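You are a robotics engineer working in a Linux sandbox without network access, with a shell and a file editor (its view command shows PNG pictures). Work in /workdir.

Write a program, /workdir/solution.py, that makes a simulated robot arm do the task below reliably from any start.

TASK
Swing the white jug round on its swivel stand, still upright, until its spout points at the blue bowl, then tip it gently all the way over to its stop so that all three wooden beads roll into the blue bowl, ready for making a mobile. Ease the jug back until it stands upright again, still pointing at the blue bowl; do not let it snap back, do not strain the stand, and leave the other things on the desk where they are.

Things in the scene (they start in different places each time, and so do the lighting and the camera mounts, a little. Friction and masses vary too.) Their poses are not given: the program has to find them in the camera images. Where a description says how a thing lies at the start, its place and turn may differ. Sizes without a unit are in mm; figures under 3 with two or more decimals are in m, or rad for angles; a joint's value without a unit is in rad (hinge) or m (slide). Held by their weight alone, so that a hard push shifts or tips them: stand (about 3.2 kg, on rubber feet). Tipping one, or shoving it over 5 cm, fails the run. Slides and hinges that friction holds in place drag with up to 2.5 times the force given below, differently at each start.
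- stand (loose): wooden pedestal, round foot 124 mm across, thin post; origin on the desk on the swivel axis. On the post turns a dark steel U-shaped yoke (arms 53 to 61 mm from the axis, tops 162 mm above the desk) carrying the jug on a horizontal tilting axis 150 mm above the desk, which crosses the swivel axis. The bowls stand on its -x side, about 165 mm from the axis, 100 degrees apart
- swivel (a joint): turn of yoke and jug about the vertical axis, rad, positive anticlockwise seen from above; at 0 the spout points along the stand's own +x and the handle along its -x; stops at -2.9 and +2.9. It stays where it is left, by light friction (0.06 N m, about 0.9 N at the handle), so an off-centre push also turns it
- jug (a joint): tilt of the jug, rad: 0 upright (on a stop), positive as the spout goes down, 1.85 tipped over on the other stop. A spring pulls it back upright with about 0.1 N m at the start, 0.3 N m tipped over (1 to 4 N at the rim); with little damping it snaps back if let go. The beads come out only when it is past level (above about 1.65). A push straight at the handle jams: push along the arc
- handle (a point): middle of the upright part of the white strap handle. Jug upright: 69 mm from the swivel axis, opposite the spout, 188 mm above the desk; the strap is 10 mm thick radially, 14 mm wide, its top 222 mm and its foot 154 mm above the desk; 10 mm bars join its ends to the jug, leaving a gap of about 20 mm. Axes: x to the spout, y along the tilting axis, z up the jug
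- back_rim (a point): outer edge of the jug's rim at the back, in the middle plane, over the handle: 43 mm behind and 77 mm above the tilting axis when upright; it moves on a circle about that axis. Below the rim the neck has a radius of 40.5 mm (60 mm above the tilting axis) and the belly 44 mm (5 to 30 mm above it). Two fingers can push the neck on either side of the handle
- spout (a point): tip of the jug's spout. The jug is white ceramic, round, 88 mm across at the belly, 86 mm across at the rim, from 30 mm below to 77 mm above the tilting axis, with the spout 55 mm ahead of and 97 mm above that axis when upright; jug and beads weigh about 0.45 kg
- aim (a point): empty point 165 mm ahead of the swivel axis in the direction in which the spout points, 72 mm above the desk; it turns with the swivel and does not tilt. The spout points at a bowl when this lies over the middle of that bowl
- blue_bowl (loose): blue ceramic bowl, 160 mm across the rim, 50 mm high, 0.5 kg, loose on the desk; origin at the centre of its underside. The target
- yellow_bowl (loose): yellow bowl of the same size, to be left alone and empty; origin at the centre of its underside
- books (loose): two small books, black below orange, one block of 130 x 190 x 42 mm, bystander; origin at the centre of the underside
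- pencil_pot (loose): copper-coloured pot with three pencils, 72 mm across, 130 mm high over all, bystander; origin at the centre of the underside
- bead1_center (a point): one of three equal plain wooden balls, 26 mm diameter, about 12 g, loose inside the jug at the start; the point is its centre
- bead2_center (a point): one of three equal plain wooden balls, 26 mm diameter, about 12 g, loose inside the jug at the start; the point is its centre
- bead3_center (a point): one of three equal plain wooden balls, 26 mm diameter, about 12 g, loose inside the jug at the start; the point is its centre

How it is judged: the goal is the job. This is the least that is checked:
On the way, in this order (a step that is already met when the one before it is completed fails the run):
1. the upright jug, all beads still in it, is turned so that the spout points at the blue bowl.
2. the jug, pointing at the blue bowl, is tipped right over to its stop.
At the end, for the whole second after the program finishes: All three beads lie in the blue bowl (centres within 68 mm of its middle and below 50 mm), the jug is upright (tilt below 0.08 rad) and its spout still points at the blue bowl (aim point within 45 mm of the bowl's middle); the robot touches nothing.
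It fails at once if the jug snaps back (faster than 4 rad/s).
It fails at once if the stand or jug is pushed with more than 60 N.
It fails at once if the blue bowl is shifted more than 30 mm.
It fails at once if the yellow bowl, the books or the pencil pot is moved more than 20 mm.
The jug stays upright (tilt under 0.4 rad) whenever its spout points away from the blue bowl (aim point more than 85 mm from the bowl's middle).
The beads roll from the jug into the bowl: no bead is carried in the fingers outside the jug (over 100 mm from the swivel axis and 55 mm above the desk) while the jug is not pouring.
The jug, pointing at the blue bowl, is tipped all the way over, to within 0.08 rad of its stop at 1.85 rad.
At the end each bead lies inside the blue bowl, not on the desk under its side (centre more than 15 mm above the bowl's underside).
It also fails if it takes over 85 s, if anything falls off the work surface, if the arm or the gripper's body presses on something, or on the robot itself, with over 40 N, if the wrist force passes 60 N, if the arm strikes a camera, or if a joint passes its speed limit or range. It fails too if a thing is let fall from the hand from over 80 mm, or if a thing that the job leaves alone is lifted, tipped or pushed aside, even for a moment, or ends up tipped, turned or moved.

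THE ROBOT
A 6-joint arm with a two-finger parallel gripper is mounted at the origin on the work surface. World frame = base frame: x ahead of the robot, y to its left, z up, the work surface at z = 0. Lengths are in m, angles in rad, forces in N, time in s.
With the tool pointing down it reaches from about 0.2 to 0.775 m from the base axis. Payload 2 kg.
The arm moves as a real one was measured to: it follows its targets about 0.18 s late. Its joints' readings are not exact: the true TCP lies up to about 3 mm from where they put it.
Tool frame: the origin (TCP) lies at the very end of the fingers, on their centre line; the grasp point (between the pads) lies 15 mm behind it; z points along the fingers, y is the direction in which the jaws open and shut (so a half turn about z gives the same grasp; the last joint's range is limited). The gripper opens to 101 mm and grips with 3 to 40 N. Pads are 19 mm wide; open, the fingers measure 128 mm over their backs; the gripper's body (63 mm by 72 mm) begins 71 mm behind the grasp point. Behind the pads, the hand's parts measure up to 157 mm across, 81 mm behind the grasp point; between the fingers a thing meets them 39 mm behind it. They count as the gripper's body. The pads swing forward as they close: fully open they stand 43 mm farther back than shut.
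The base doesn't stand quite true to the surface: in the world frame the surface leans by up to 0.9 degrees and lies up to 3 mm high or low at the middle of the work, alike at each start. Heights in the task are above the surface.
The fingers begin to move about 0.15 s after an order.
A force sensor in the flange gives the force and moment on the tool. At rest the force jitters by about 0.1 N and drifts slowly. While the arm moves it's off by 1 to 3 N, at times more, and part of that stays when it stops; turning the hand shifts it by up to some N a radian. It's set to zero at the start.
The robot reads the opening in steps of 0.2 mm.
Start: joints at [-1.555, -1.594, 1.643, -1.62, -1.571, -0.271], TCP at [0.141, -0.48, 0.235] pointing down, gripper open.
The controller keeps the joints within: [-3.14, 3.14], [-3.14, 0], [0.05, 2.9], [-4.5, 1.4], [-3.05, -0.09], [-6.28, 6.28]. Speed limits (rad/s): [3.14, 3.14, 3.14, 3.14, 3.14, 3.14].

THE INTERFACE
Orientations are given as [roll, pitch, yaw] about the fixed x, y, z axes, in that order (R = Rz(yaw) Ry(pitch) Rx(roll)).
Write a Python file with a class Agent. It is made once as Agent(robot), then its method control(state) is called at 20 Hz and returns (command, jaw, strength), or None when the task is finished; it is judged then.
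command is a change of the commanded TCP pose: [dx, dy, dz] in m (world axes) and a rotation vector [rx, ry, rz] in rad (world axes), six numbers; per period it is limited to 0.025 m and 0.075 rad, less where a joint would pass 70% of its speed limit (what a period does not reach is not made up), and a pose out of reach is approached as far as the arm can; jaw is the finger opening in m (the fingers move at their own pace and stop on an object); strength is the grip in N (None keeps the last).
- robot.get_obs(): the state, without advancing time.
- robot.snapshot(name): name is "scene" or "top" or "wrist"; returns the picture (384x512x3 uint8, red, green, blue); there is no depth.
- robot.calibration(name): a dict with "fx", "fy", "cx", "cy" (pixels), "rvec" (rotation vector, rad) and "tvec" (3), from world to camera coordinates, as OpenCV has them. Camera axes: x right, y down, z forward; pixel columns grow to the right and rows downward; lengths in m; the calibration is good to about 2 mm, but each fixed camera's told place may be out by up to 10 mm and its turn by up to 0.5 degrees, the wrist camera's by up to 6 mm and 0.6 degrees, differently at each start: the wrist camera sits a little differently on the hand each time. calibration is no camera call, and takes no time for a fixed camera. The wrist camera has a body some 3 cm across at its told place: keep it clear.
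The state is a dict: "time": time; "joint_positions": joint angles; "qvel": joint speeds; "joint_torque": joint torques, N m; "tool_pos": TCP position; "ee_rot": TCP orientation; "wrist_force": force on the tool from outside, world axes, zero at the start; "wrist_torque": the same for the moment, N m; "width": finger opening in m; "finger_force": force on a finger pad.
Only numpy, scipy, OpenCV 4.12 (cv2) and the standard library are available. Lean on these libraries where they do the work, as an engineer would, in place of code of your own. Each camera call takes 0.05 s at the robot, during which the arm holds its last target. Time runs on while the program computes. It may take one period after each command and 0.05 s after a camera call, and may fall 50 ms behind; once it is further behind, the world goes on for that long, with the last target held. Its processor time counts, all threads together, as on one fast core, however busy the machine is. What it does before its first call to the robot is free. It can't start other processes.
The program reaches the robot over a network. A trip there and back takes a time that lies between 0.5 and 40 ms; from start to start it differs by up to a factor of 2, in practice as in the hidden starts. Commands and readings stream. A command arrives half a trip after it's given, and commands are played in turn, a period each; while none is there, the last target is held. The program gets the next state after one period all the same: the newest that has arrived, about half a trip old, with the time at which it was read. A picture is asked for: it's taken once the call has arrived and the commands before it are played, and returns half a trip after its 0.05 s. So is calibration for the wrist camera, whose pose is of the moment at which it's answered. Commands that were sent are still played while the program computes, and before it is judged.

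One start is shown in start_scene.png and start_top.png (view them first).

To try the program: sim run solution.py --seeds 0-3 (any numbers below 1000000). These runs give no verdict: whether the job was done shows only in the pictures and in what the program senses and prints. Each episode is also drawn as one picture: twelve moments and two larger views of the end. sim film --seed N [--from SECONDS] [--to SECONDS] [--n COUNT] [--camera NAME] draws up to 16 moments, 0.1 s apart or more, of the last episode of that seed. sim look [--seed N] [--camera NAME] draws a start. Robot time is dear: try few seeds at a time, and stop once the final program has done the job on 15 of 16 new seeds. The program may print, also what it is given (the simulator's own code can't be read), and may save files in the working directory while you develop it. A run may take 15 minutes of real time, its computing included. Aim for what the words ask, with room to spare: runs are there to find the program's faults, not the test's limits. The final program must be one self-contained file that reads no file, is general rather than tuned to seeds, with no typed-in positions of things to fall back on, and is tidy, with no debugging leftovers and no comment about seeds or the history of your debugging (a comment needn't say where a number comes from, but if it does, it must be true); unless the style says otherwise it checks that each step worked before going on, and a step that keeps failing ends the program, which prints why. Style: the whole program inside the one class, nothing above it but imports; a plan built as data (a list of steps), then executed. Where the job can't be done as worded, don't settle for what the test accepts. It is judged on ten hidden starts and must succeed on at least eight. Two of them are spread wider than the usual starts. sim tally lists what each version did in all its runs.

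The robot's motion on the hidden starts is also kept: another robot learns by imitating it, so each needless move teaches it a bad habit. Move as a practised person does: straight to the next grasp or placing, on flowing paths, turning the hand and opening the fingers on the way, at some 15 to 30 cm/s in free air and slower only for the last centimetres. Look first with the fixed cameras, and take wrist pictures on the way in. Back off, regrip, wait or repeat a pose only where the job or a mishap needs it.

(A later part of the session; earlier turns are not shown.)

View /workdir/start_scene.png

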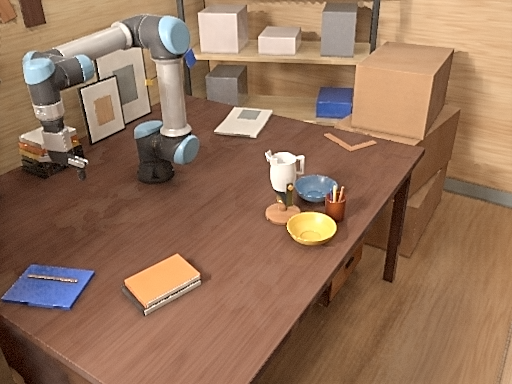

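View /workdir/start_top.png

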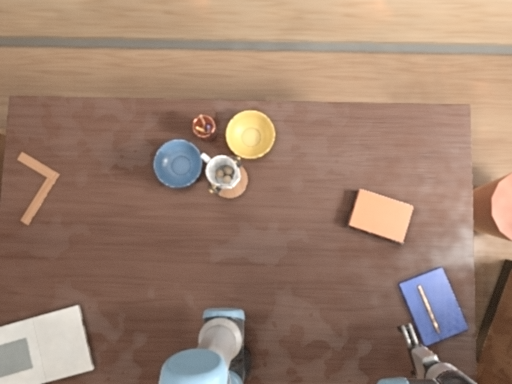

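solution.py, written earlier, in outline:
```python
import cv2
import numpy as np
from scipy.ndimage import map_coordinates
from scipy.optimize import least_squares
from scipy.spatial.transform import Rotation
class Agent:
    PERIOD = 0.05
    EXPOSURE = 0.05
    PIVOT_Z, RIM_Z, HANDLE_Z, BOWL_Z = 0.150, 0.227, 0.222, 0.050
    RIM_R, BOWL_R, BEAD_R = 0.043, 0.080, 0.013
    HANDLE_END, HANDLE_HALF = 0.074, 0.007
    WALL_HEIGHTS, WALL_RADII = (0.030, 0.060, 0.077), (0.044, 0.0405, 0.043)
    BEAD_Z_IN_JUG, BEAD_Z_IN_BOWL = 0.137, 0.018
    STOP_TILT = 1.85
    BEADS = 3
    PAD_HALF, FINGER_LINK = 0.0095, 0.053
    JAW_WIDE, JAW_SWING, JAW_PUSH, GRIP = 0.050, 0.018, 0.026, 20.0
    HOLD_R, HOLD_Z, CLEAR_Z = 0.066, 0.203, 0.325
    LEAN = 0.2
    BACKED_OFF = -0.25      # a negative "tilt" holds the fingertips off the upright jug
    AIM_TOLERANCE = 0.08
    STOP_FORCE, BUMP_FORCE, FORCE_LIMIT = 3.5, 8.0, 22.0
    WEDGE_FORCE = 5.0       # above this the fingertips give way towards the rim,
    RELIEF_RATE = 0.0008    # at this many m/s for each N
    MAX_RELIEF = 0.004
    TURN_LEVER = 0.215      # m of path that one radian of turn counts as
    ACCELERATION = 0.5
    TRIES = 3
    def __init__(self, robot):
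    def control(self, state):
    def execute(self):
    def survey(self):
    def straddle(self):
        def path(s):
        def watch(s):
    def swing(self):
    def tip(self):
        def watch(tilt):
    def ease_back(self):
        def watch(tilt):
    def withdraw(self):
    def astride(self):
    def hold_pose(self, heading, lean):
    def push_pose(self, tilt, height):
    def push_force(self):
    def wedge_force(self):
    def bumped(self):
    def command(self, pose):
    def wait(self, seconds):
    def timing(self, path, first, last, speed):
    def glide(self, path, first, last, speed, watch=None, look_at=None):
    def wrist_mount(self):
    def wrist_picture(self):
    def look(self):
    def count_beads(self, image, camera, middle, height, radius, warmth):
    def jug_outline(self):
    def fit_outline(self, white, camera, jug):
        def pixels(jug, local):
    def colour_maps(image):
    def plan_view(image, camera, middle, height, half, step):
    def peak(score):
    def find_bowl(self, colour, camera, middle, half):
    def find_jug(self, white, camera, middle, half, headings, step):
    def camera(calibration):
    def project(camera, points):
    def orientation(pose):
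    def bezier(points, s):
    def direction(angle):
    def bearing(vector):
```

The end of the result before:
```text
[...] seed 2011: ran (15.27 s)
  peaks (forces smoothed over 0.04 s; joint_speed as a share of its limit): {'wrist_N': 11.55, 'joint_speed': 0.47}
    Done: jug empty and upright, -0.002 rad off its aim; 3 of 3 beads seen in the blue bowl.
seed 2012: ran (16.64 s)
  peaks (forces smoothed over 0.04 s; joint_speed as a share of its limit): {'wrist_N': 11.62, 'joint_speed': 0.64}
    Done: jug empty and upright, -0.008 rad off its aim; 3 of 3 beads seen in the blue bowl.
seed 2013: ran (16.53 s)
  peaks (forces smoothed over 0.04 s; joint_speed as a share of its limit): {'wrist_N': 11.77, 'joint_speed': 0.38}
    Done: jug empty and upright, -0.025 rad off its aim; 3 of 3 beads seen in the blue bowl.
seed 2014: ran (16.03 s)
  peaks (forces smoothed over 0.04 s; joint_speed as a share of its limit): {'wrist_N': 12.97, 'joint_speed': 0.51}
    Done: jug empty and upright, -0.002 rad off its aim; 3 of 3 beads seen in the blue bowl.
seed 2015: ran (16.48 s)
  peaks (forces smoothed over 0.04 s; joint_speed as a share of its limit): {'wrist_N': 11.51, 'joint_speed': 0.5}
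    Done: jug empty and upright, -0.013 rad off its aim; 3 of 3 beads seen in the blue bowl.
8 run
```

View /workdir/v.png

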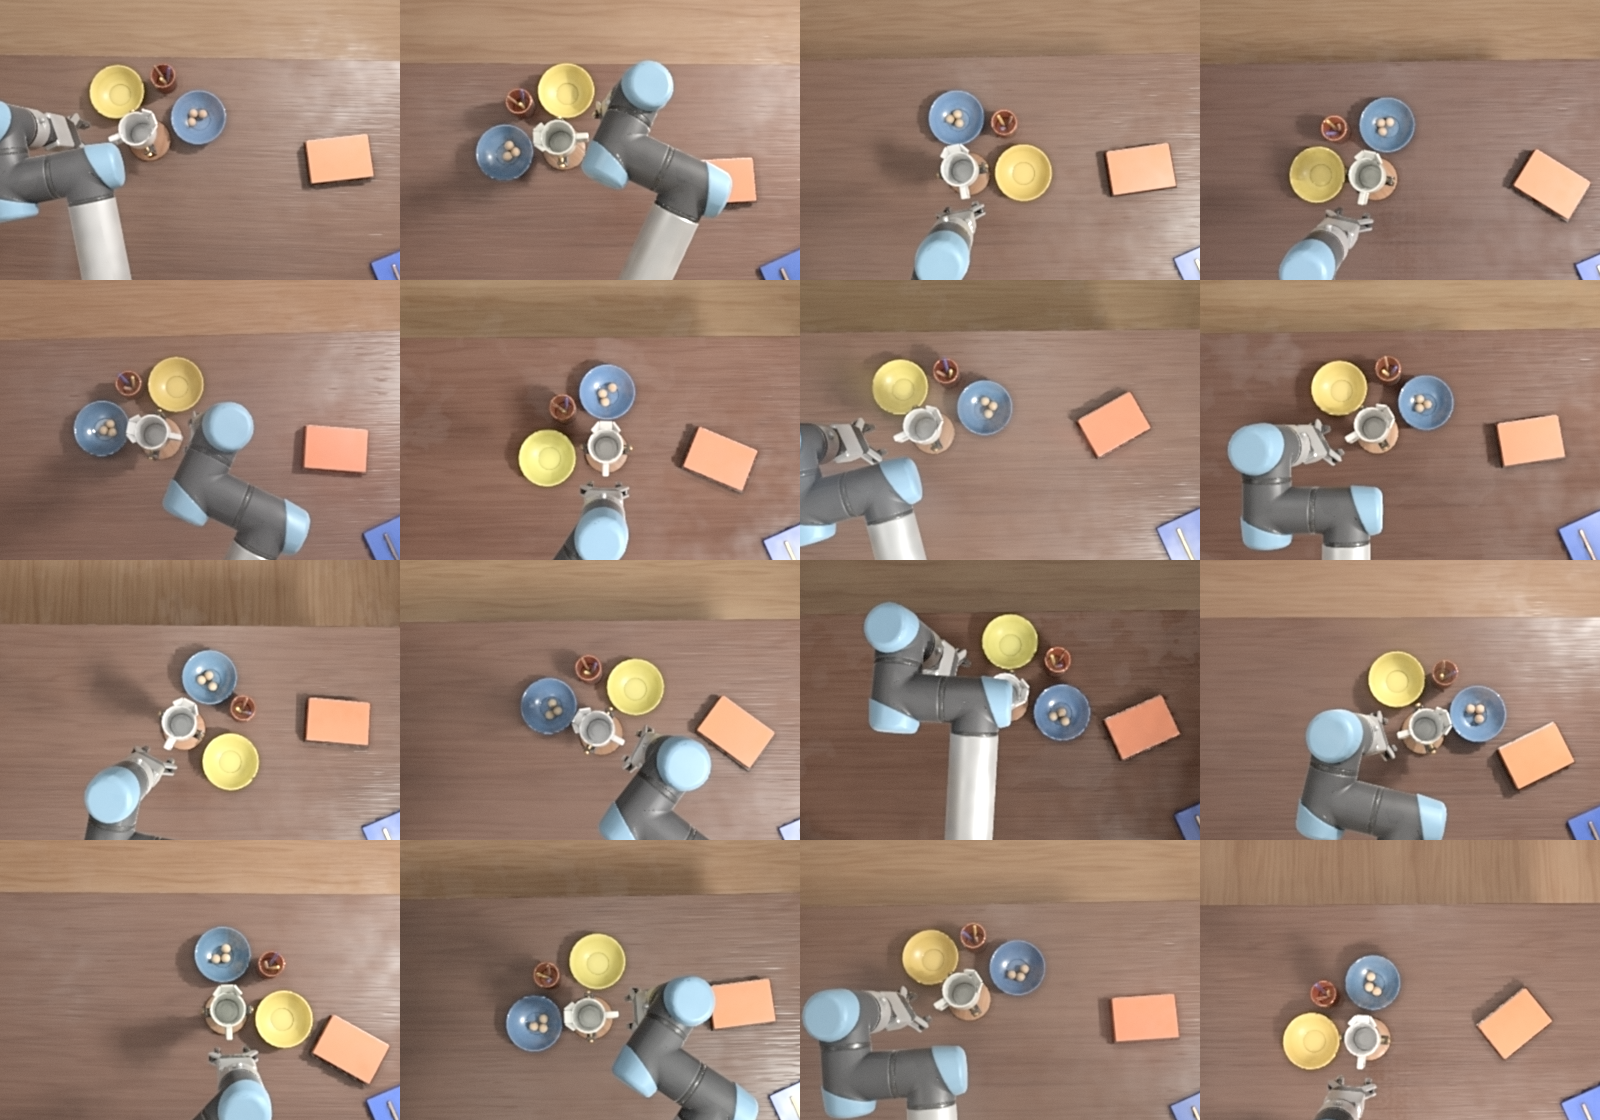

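```bash
cd /workdir; cat > dev/chk.py <<'E'
import cv2,glob,numpy as np,subprocess
dur=[17.27,16.82,16.73,15.83,16.12,16.63,17.12,16.4,17.04,17.32,15.85,15.27,16.64,16.53,16.03,16.48]
sh=lambda c:subprocess.run(c,shell=True,capture_output=True,text=True).stdout.split()[-1]
rows=[];diff=[]
for s,d in zip(range(2000,2016),dur):
    a=cv2.resize(cv2.imread(sh(f'sim look --seed {s} --camera top')),(600,450));b=cv2.imread(glob.glob(f'pics/film_*_{s}.png')[0])[675:,600:]
    diff.append(np.clip(cv2.absdiff(a,b).astype(int)*3,0,255).astype(np.uint8)[70:350,90:490])
    f=cv2.imread(sh(f'sim film --seed {s} --from {d-4.5:.2f} --to {d-2.75:.2f} --n 8 --camera wrist'))
    rows.append(np.hstack([f[r*225:r*225+170,c*300+90:c*300+210] for r in range(2) for c in range(4)]))
cv2.imwrite('v.png',np.vstack([np.hstack(diff[i:i+4]) for i in range(0,16,4)]))
cv2.imwrite('v2.png',np.hstack([np.vstack(rows[:8]),np.vstack(rows[8:])]))
E
python3 dev/chk.py
cat > dev/ik.py <<'E'
import sys;sys.path.insert(0,'/workdir')
import numpy as np
from scipy.spatial.transform import Rotation as Ro
from solution import Agent
d=[.1625,0,0,.1333,.0997,.0996+.2335];a=[0,-.425,-.3922,0,0,0];al=[np.pi/2,0,0,np.pi/2,-np.pi/2,0]
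def fk(q,j=False):
    T=np.diag([-1.,-1,1,1]);Z=[]
    for i in range(6):
        Z.append((T[:3,2],T[:3,3]));c,s,ca,sa=np.cos(q[i]),np.sin(q[i]),np.cos(al[i]),np.sin(al[i])
        T=T@np.array([[c,-s*ca,s*sa,a[i]*c],[s,c*ca,-c*sa,a[i]*s],[0,sa,ca,d[i]],[0,0,0,1]])
    return T,np.array([np.r_[np.cross(z,T[:3,3]-p),z] for z,p in Z]).T
q0=np.array([-1.5553,-1.5939,1.6434,-1.6203,-1.5708,-.2713]);T0=fk(q0)[0];print(T0[:3,3])
off=T0[:3,:3].T@Ro.from_euler('xyz',[np.pi,0,-1.284]).as_matrix()
rng=np.random.default_rng(0);res=[]
for n in range(250):
    A=Agent.__new__(Agent);ax=np.array([rng.uniform(.38,.67),rng.uniform(-.25,.25)]);bis=rng.uniform(-1.35,1.35);sw=rng.uniform(-.9,.9);side=rng.choice([-1,1])
    A.pose=np.r_[T0[:3,3],-1.284,0];h=bis+np.pi+sw;aim=bis+np.pi+side*2.27
    lj=lambda y:q0[5]+A.bearing(ax)-A.bearing(A.pose)-(y+1.284)
    t=min((t for t in 2*np.pi*np.arange(-2,3) if max(abs(lj(h+t)),abs(lj(aim+t)))<5.9),key=lambda t:abs(h+t+1.284))
    A.heading,A.aim,A.axis=h+t,aim+t,np.r_[ax,0];A.look=lambda:None;A.bumped=lambda:False;A.jaw=0;A.tilt=-.25
    P=[A.pose.copy()]
    for g in (A.straddle,A.swing):
        for c in g():P.append(A.pose.copy())
    A.heading=A.aim;P+=[A.push_pose(x,.06) for x in np.arange(-.25,2,.045)]
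    q=q0.copy();Q=[q0]
    for p in P:
        for _ in range(3):
            T,J=fk(q);e=np.r_[p[:3]-T[:3,3],Ro.from_matrix(A.orientation(p).as_matrix()@(T[:3,:3]@off).T).as_rotvec()];q=q+np.linalg.solve(J.T@J+1e-6*np.eye(6),J.T@e)
        Q.append(q)
    Q=np.array(Q);v=abs(np.diff(Q,axis=0)).max(0)/.05/3.14;res.append(np.r_[ax,bis,sw,v,Q[:,2].min(),abs(Q[:,5]).max()])
res=np.array(res);np.set_printoptions(precision=2,suppress=True,linewidth=150);print(res[np.argsort(-res[:,4:10].max(1))[:12]]);print(res[:,10].min(),res[:,11].max())
E
python3 dev/ik.py
```

View /workdir/v.png

View /workdir/v2.png

```text
[ 0.14074555 -0.47947926  0.23488097]
[[ 0.42  0.11 -0.59 -0.56  0.26  0.13  0.1   0.1   0.05  0.7   1.6   4.11]
 [ 0.42  0.06 -0.62 -0.21  0.25  0.12  0.11  0.1   0.06  0.68  1.57  3.69]
 [ 0.44  0.03 -1.32  0.38  0.23  0.1   0.11  0.1   0.07  0.68  1.52  3.75]
 [ 0.52  0.09 -0.35 -0.82  0.24  0.13  0.15  0.1   0.06  0.67  1.37  5.68]
 [ 0.41 -0.02 -0.28 -0.48  0.22  0.12  0.11  0.1   0.05  0.66  1.56  3.47]
 [ 0.4  -0.03 -0.56  0.05  0.24  0.14  0.1   0.1   0.05  0.66  1.56  5.59]
 [ 0.47 -0.01 -1.06  0.12  0.21  0.09  0.12  0.1   0.06  0.66  1.45  3.7 ]
 [ 0.39  0.08 -0.76  0.14  0.27  0.13  0.1   0.1   0.06  0.65  1.61  3.56]
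 [ 0.47  0.15 -0.74 -0.25  0.26  0.13  0.14  0.1   0.06  0.65  1.43  4.05]
 [ 0.47 -0.02 -1.23  0.56  0.23  0.1   0.13  0.1   0.07  0.65  1.44  3.43]
 [ 0.39 -0.16  0.74 -0.87  0.22  0.07  0.1   0.1   0.06  0.64  1.52  3.95]
 [ 0.39  0.12  0.31 -0.85  0.28  0.14  0.12  0.1   0.04  0.63  1.59  3.57]]
0.41319170145739054 5.957304822602506
```

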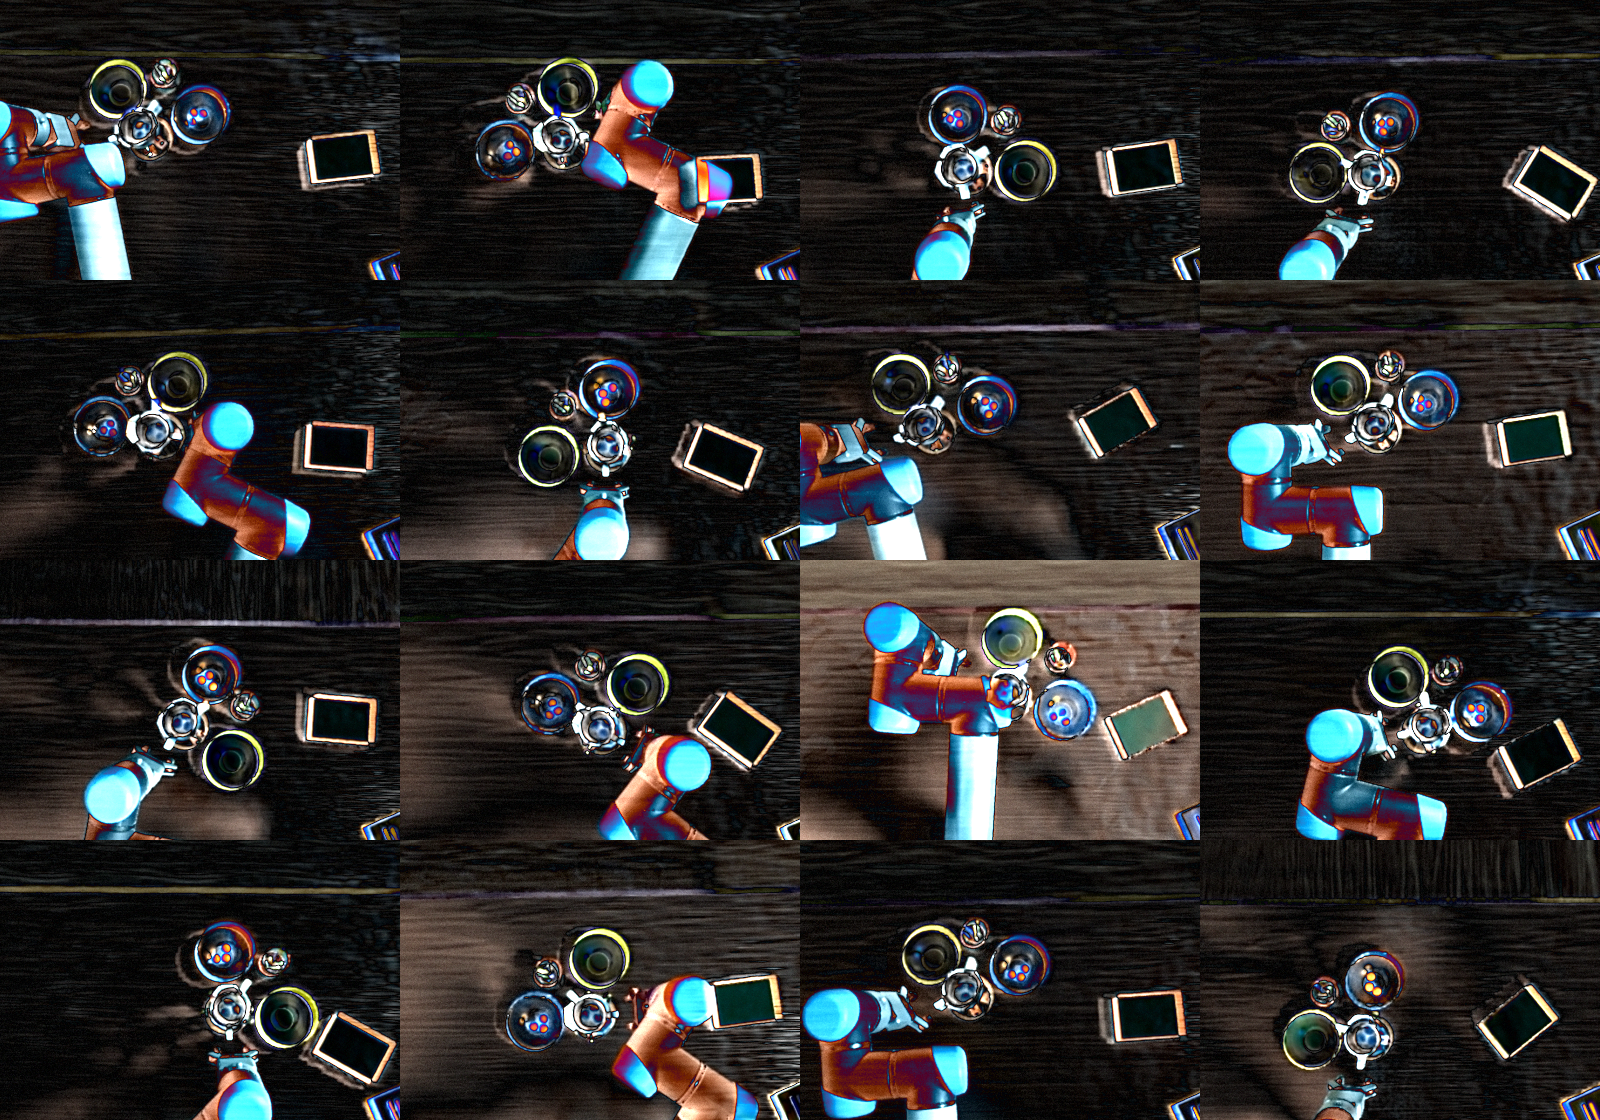

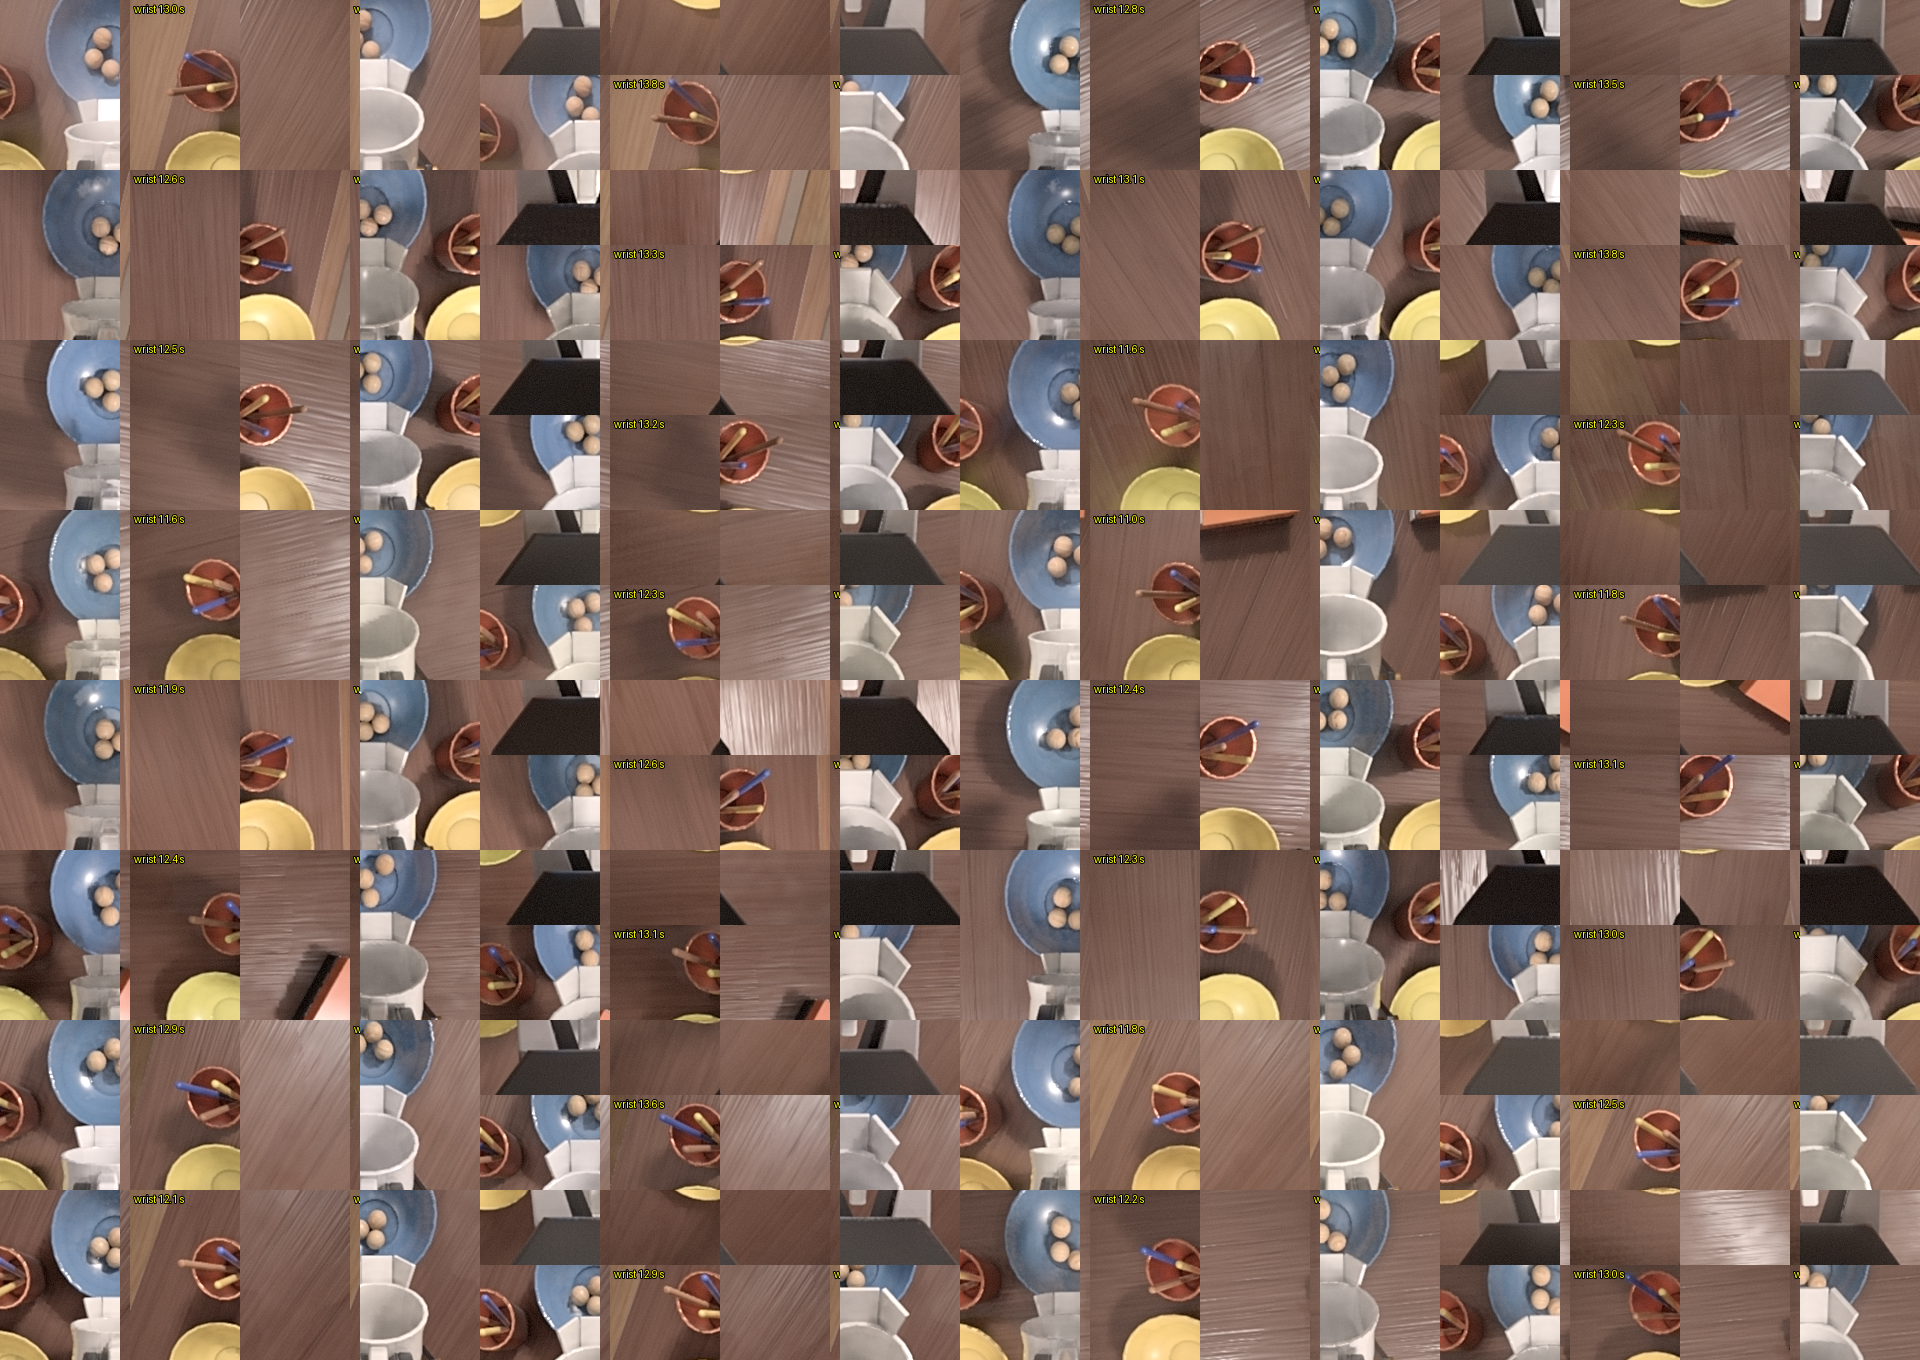

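```bash
cd /workdir; cat > dev/chk.py <<'E'
import cv2,glob,numpy as np,subprocess
dur=[17.27,16.82,16.73,15.83,16.12,16.63,17.12,16.4,17.04,17.32,15.85,15.27,16.64,16.53,16.03,16.48]
sh=lambda c:subprocess.run(c,shell=True,capture_output=True,text=True).stdout.split()[-1]
rows=[];diff=[]
for s,d in zip(range(2000,2016),dur):
    f=cv2.imread(sh(f'sim film --seed {s} --from 0 --to {d-.1} --n 2 --camera top'));w=f.shape[1]//2
    diff.append(cv2.resize(np.clip(cv2.absdiff(f[:,:w],f[:,w:2*w]).astype(int)*3,0,255).astype(np.uint8),(600,450))[70:350,90:490])
    f=cv2.imread(sh(f'sim film --seed {s} --from {d-4.5:.2f} --to {d-2.75:.2f} --n 8 --camera wrist'))
    rows.append(np.hstack([cv2.resize(f[i//3*300:i//3*300+227,i%3*400+120:i%3*400+280],(120,170),interpolation=cv2.INTER_AREA) for i in range(8)]))
cv2.imwrite('v.png',np.vstack([np.hstack(diff[i:i+4]) for i in range(0,16,4)]))
cv2.imwrite('v2.png',np.hstack([np.vstack(rows[:8]),np.vstack(rows[8:])]))
E
python3 dev/chk.py; sim tally | tail -20
```

View /workdir/v.png

View /workdir/v2.png

```text
version 1, dev/probe0.py: 2 runs, on seeds 0-1; peak wrist force 0 N, highest fall 0 mm, largest shift of a thing to be left alone 0 mm
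version 2, dev/probe1.py: 2 runs, on seeds 2-3; peak wrist force 1 N, highest fall 0 mm, largest shift of a thing to be left alone 0 mm
version 3, dev/logged.py: 1 runs, on seeds 2; peak wrist force 12 N, highest fall 42 mm, largest shift of a thing to be left alone 0 mm
version 4, dev/logged.py: 4 runs, on seeds 0-1,44-45; peak wrist force 16 N, highest fall 90 mm, largest shift of a thing to be left alone 0 mm
version 5, dev/logged.py: 4 runs, on seeds 0,6-8; peak wrist force 12 N, highest fall 112 mm, largest shift of a thing to be left alone 0 mm
version 6, dev/logged.py: 1 runs, on seeds 9; peak wrist force 14 N, highest fall 92 mm, largest shift of a thing to be left alone 0 mm
version 7, solution.py: 8 runs, on seeds 1000-1007; peak wrist force 19 N, highest fall 106 mm, largest shift of a thing to be left alone 0 mm
version 8, dev/logged.py: 3 runs, on seeds 1003,1006-1007; peak wrist force 19 N, highest fall 69 mm, largest shift of a thing to be left alone 0 mm
version 9, dev/logged.py: 2 runs, on seeds 1003,1006; peak wrist force 12 N, highest fall 42 mm, largest shift of a thing to be left alone 0 mm
version 10, solution.py as it stands: 16 runs, on seeds 2000-2015; peak wrist force 13 N, highest fall 104 mm, largest shift of a thing to be left alone 0 mm
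```

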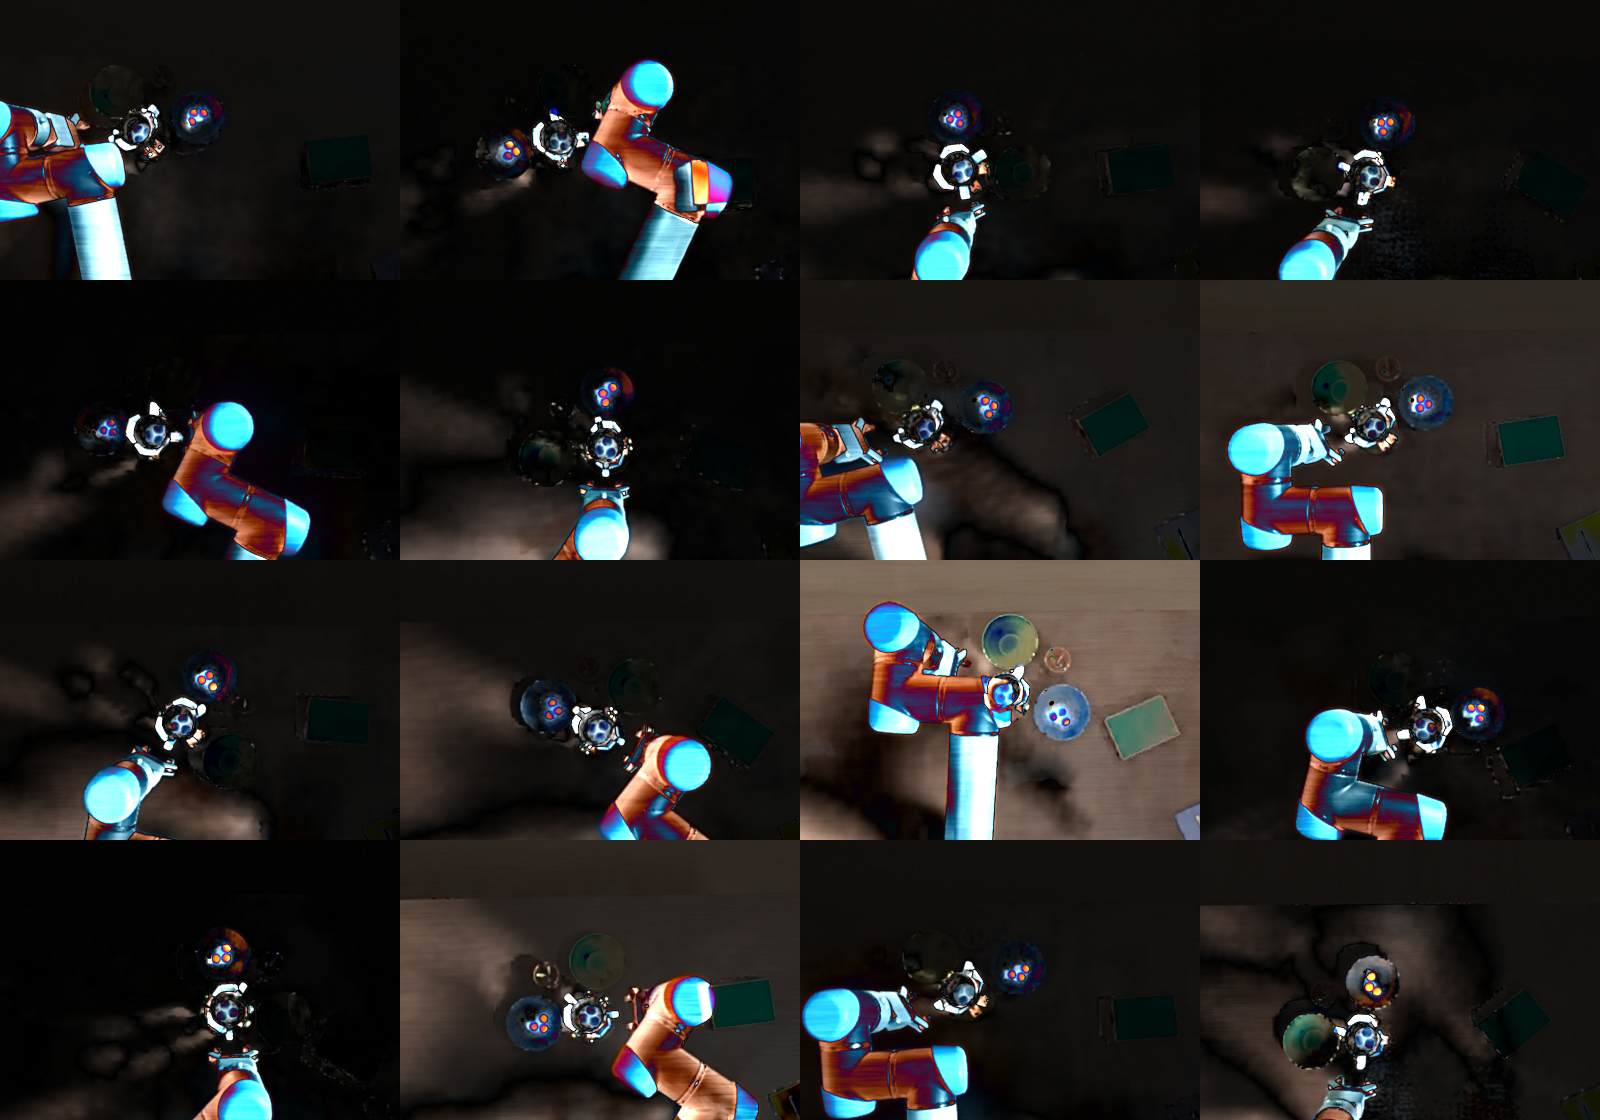

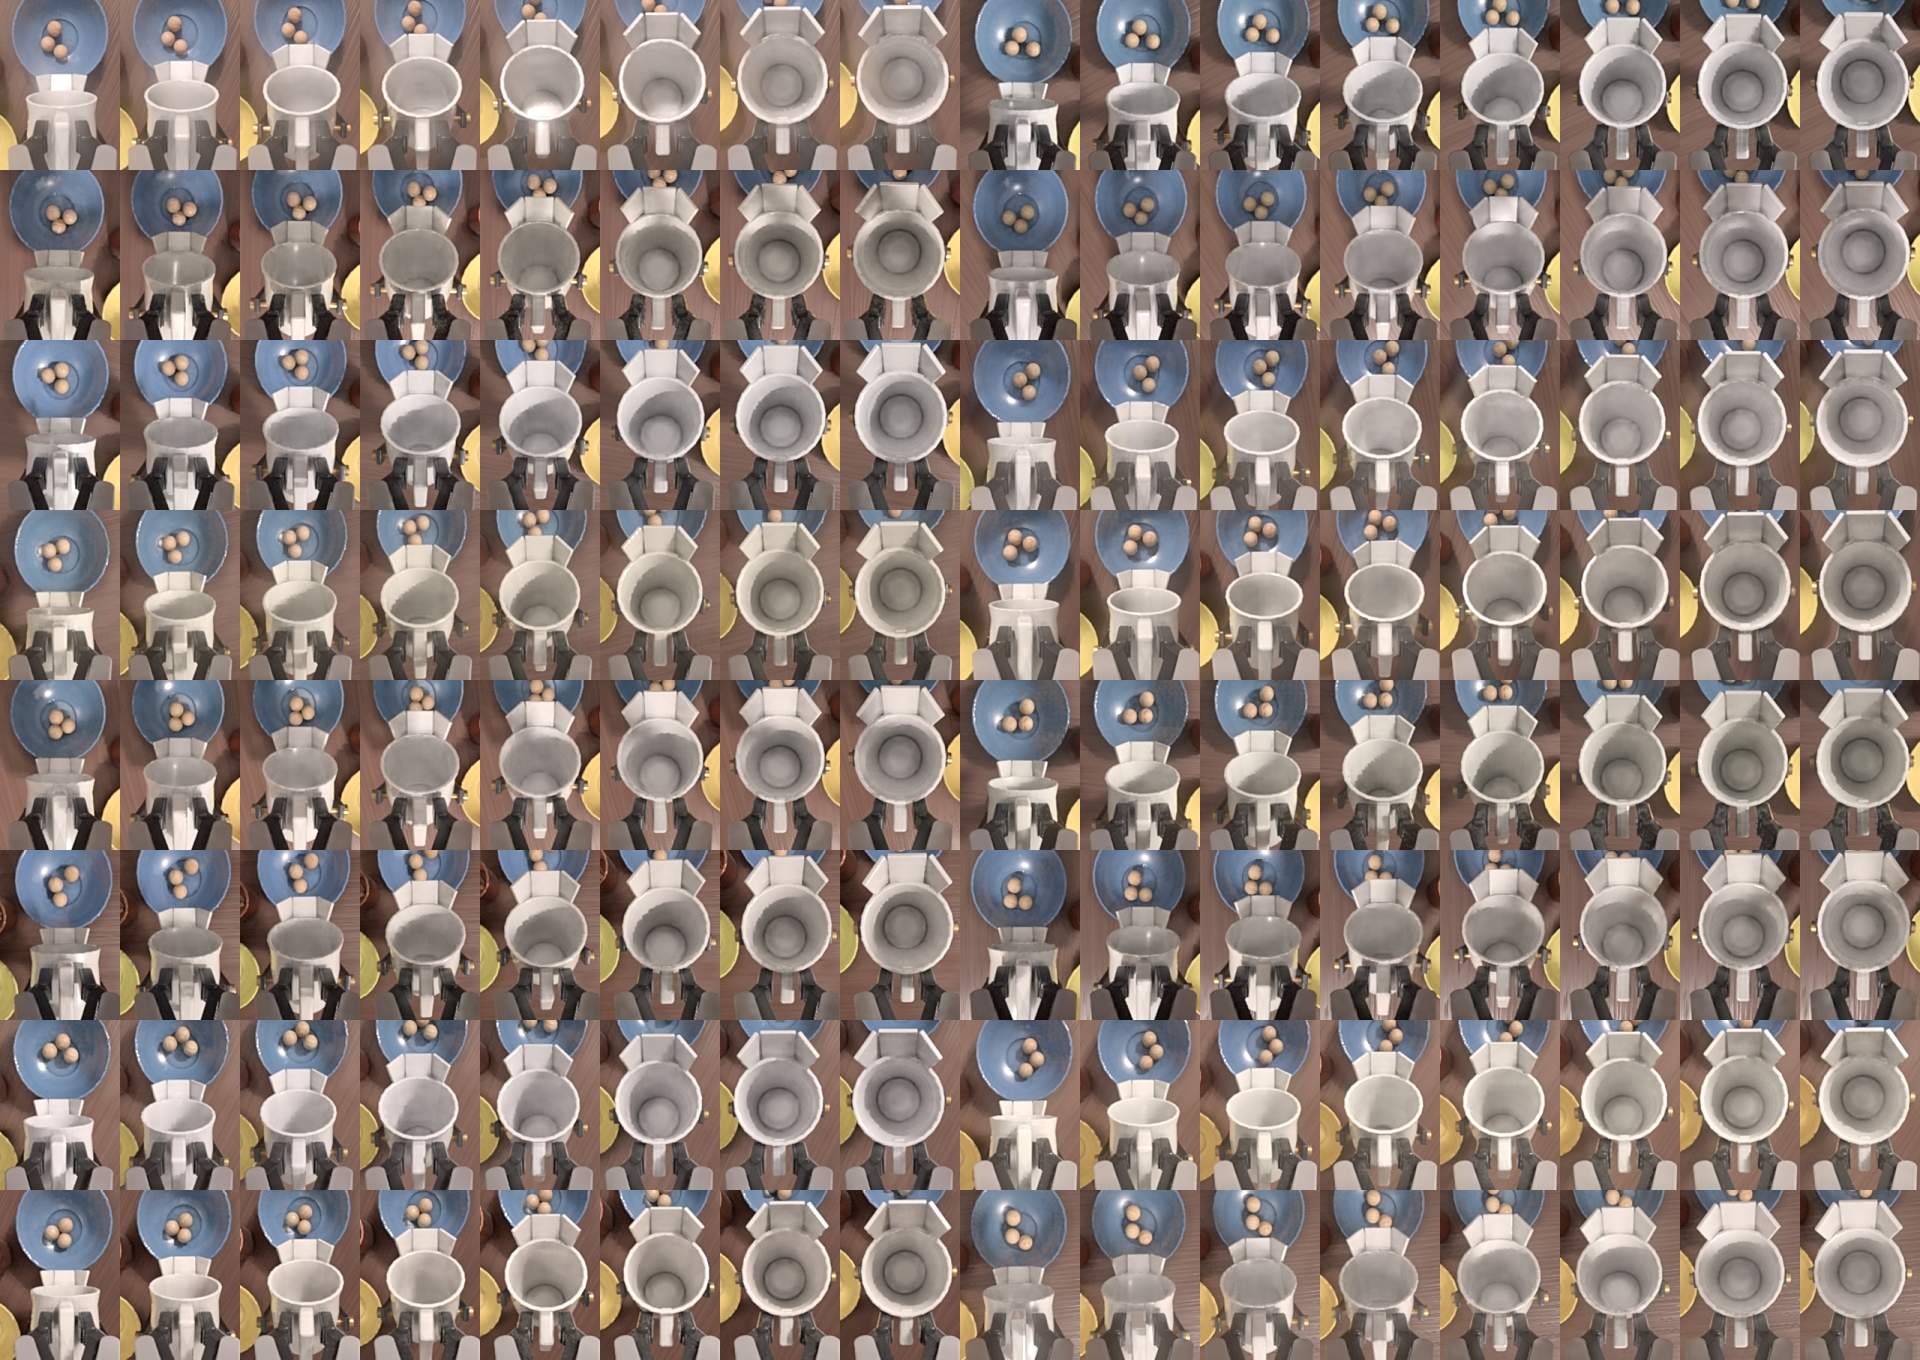

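```bash
cd /workdir; f=$(sim film --seed 9 --from 11.7 --to 13.2 --n 16 --camera wrist | awk '{print $2}'); cp $f v.png; f=$(sim film --seed 9 --from 11.7 --to 13.2 --n 16 --camera scene | awk '{print $2}'); python3 -c "
import cv2,numpy as np
f=cv2.imread('$f');t=[cv2.resize(f[r*225+60:r*225+150,c*300+120:c*300+230],None,fx=3.5,fy=3.5,interpolation=cv2.INTER_CUBIC) for r in range(4) for c in range(4)]
cv2.imwrite('v2.png',np.vstack([np.hstack(t[i:i+4]) for i in range(0,16,4)]))"
```

View /workdir/v.png

View /workdir/v2.png

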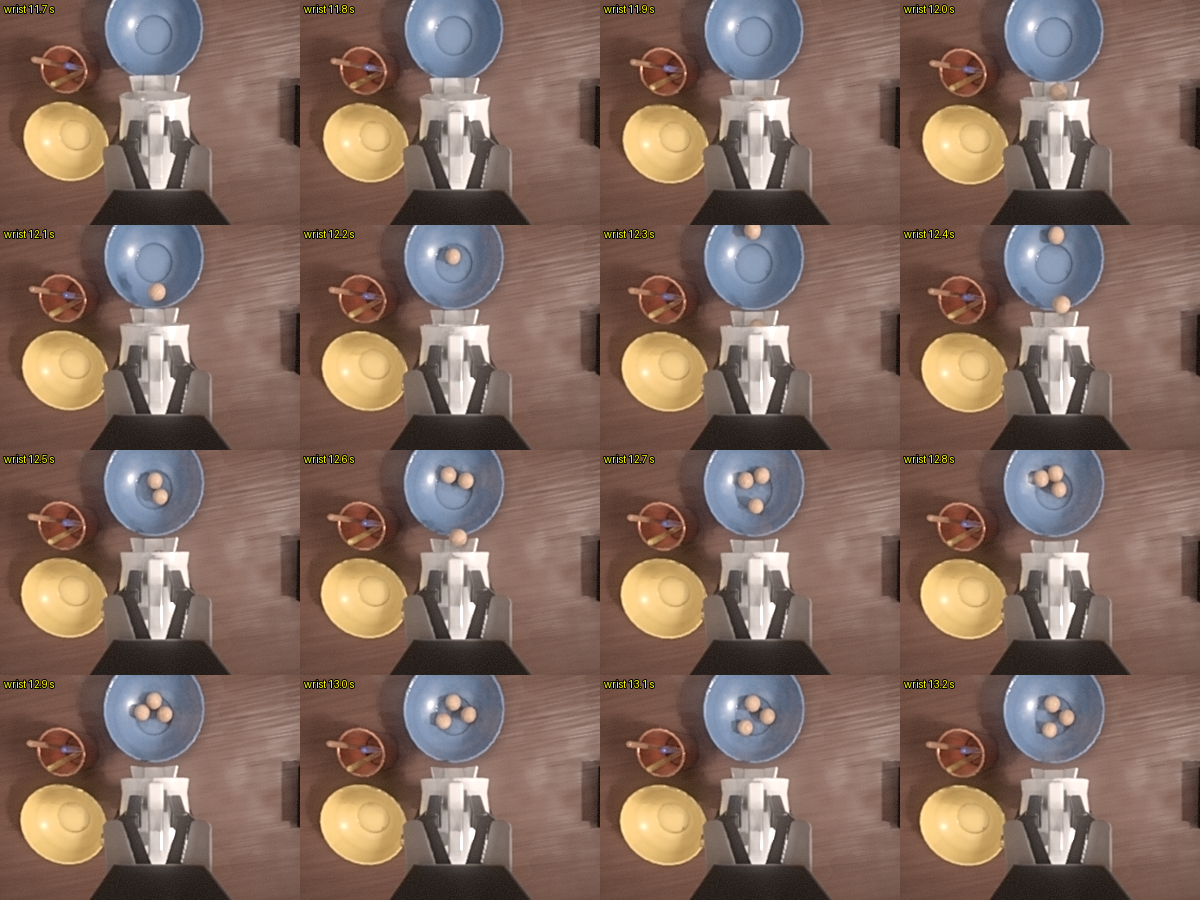

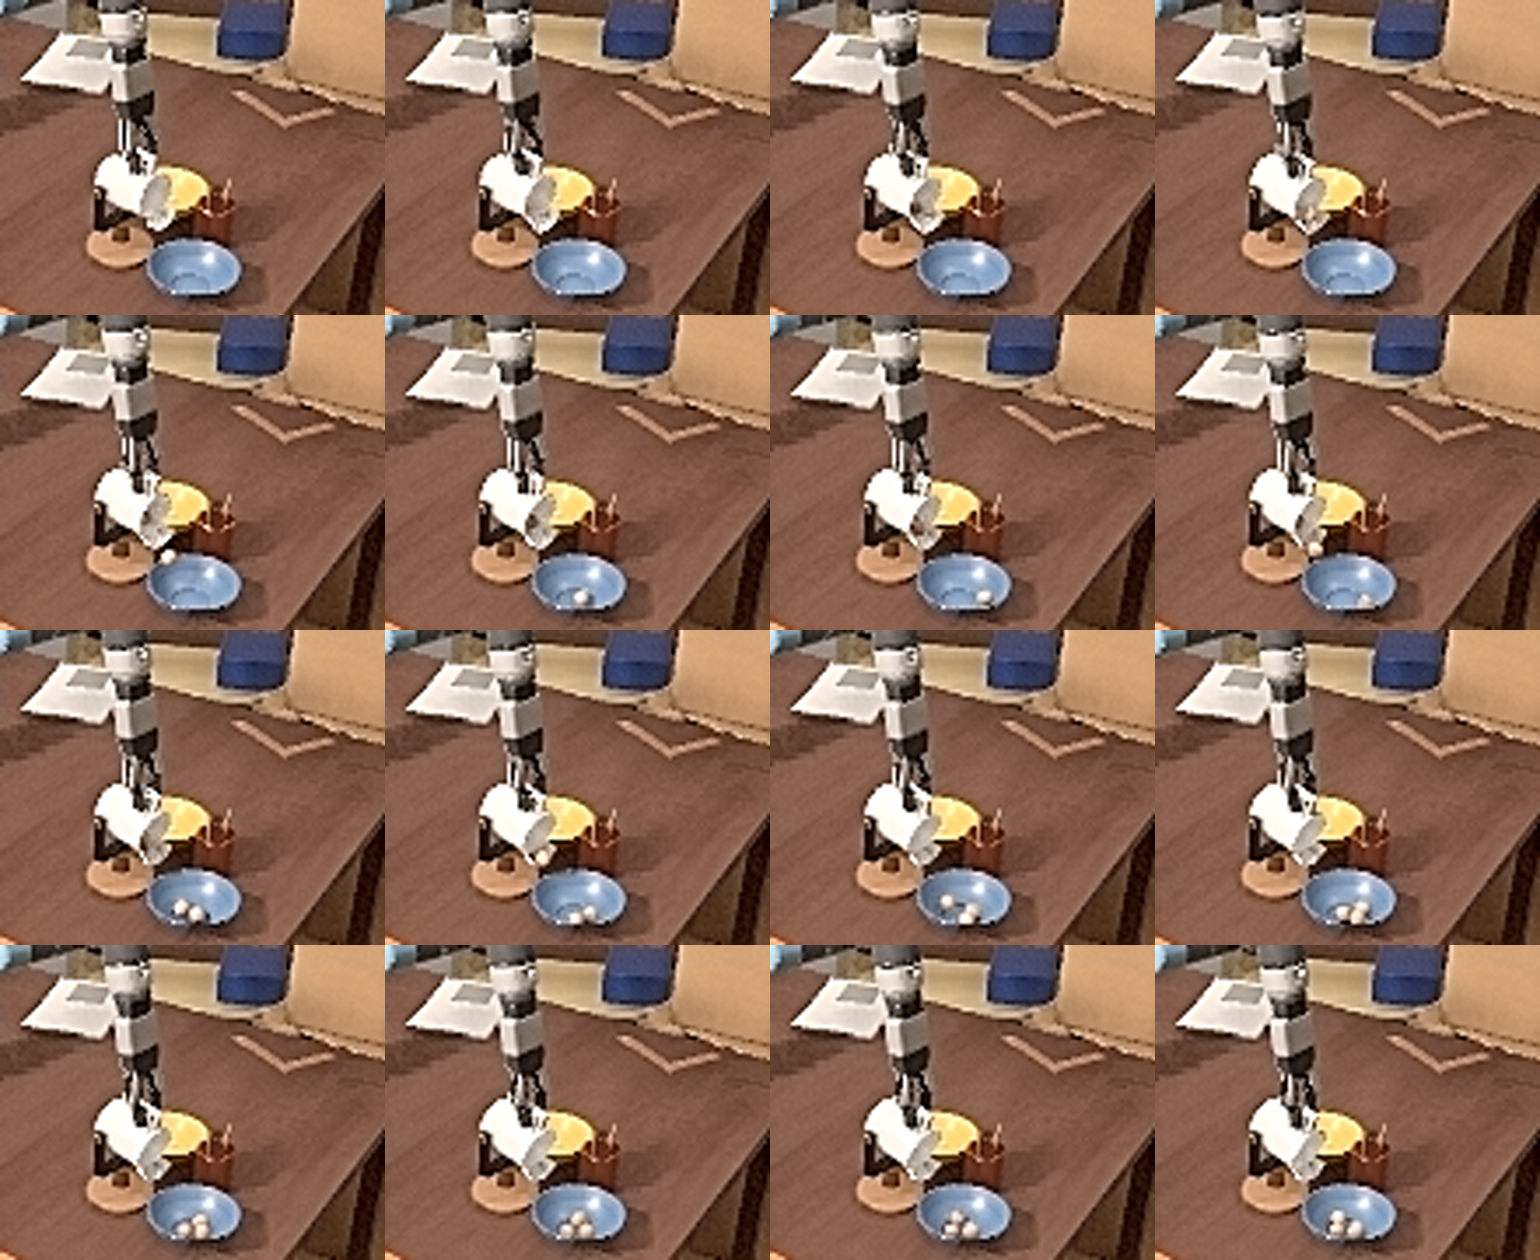

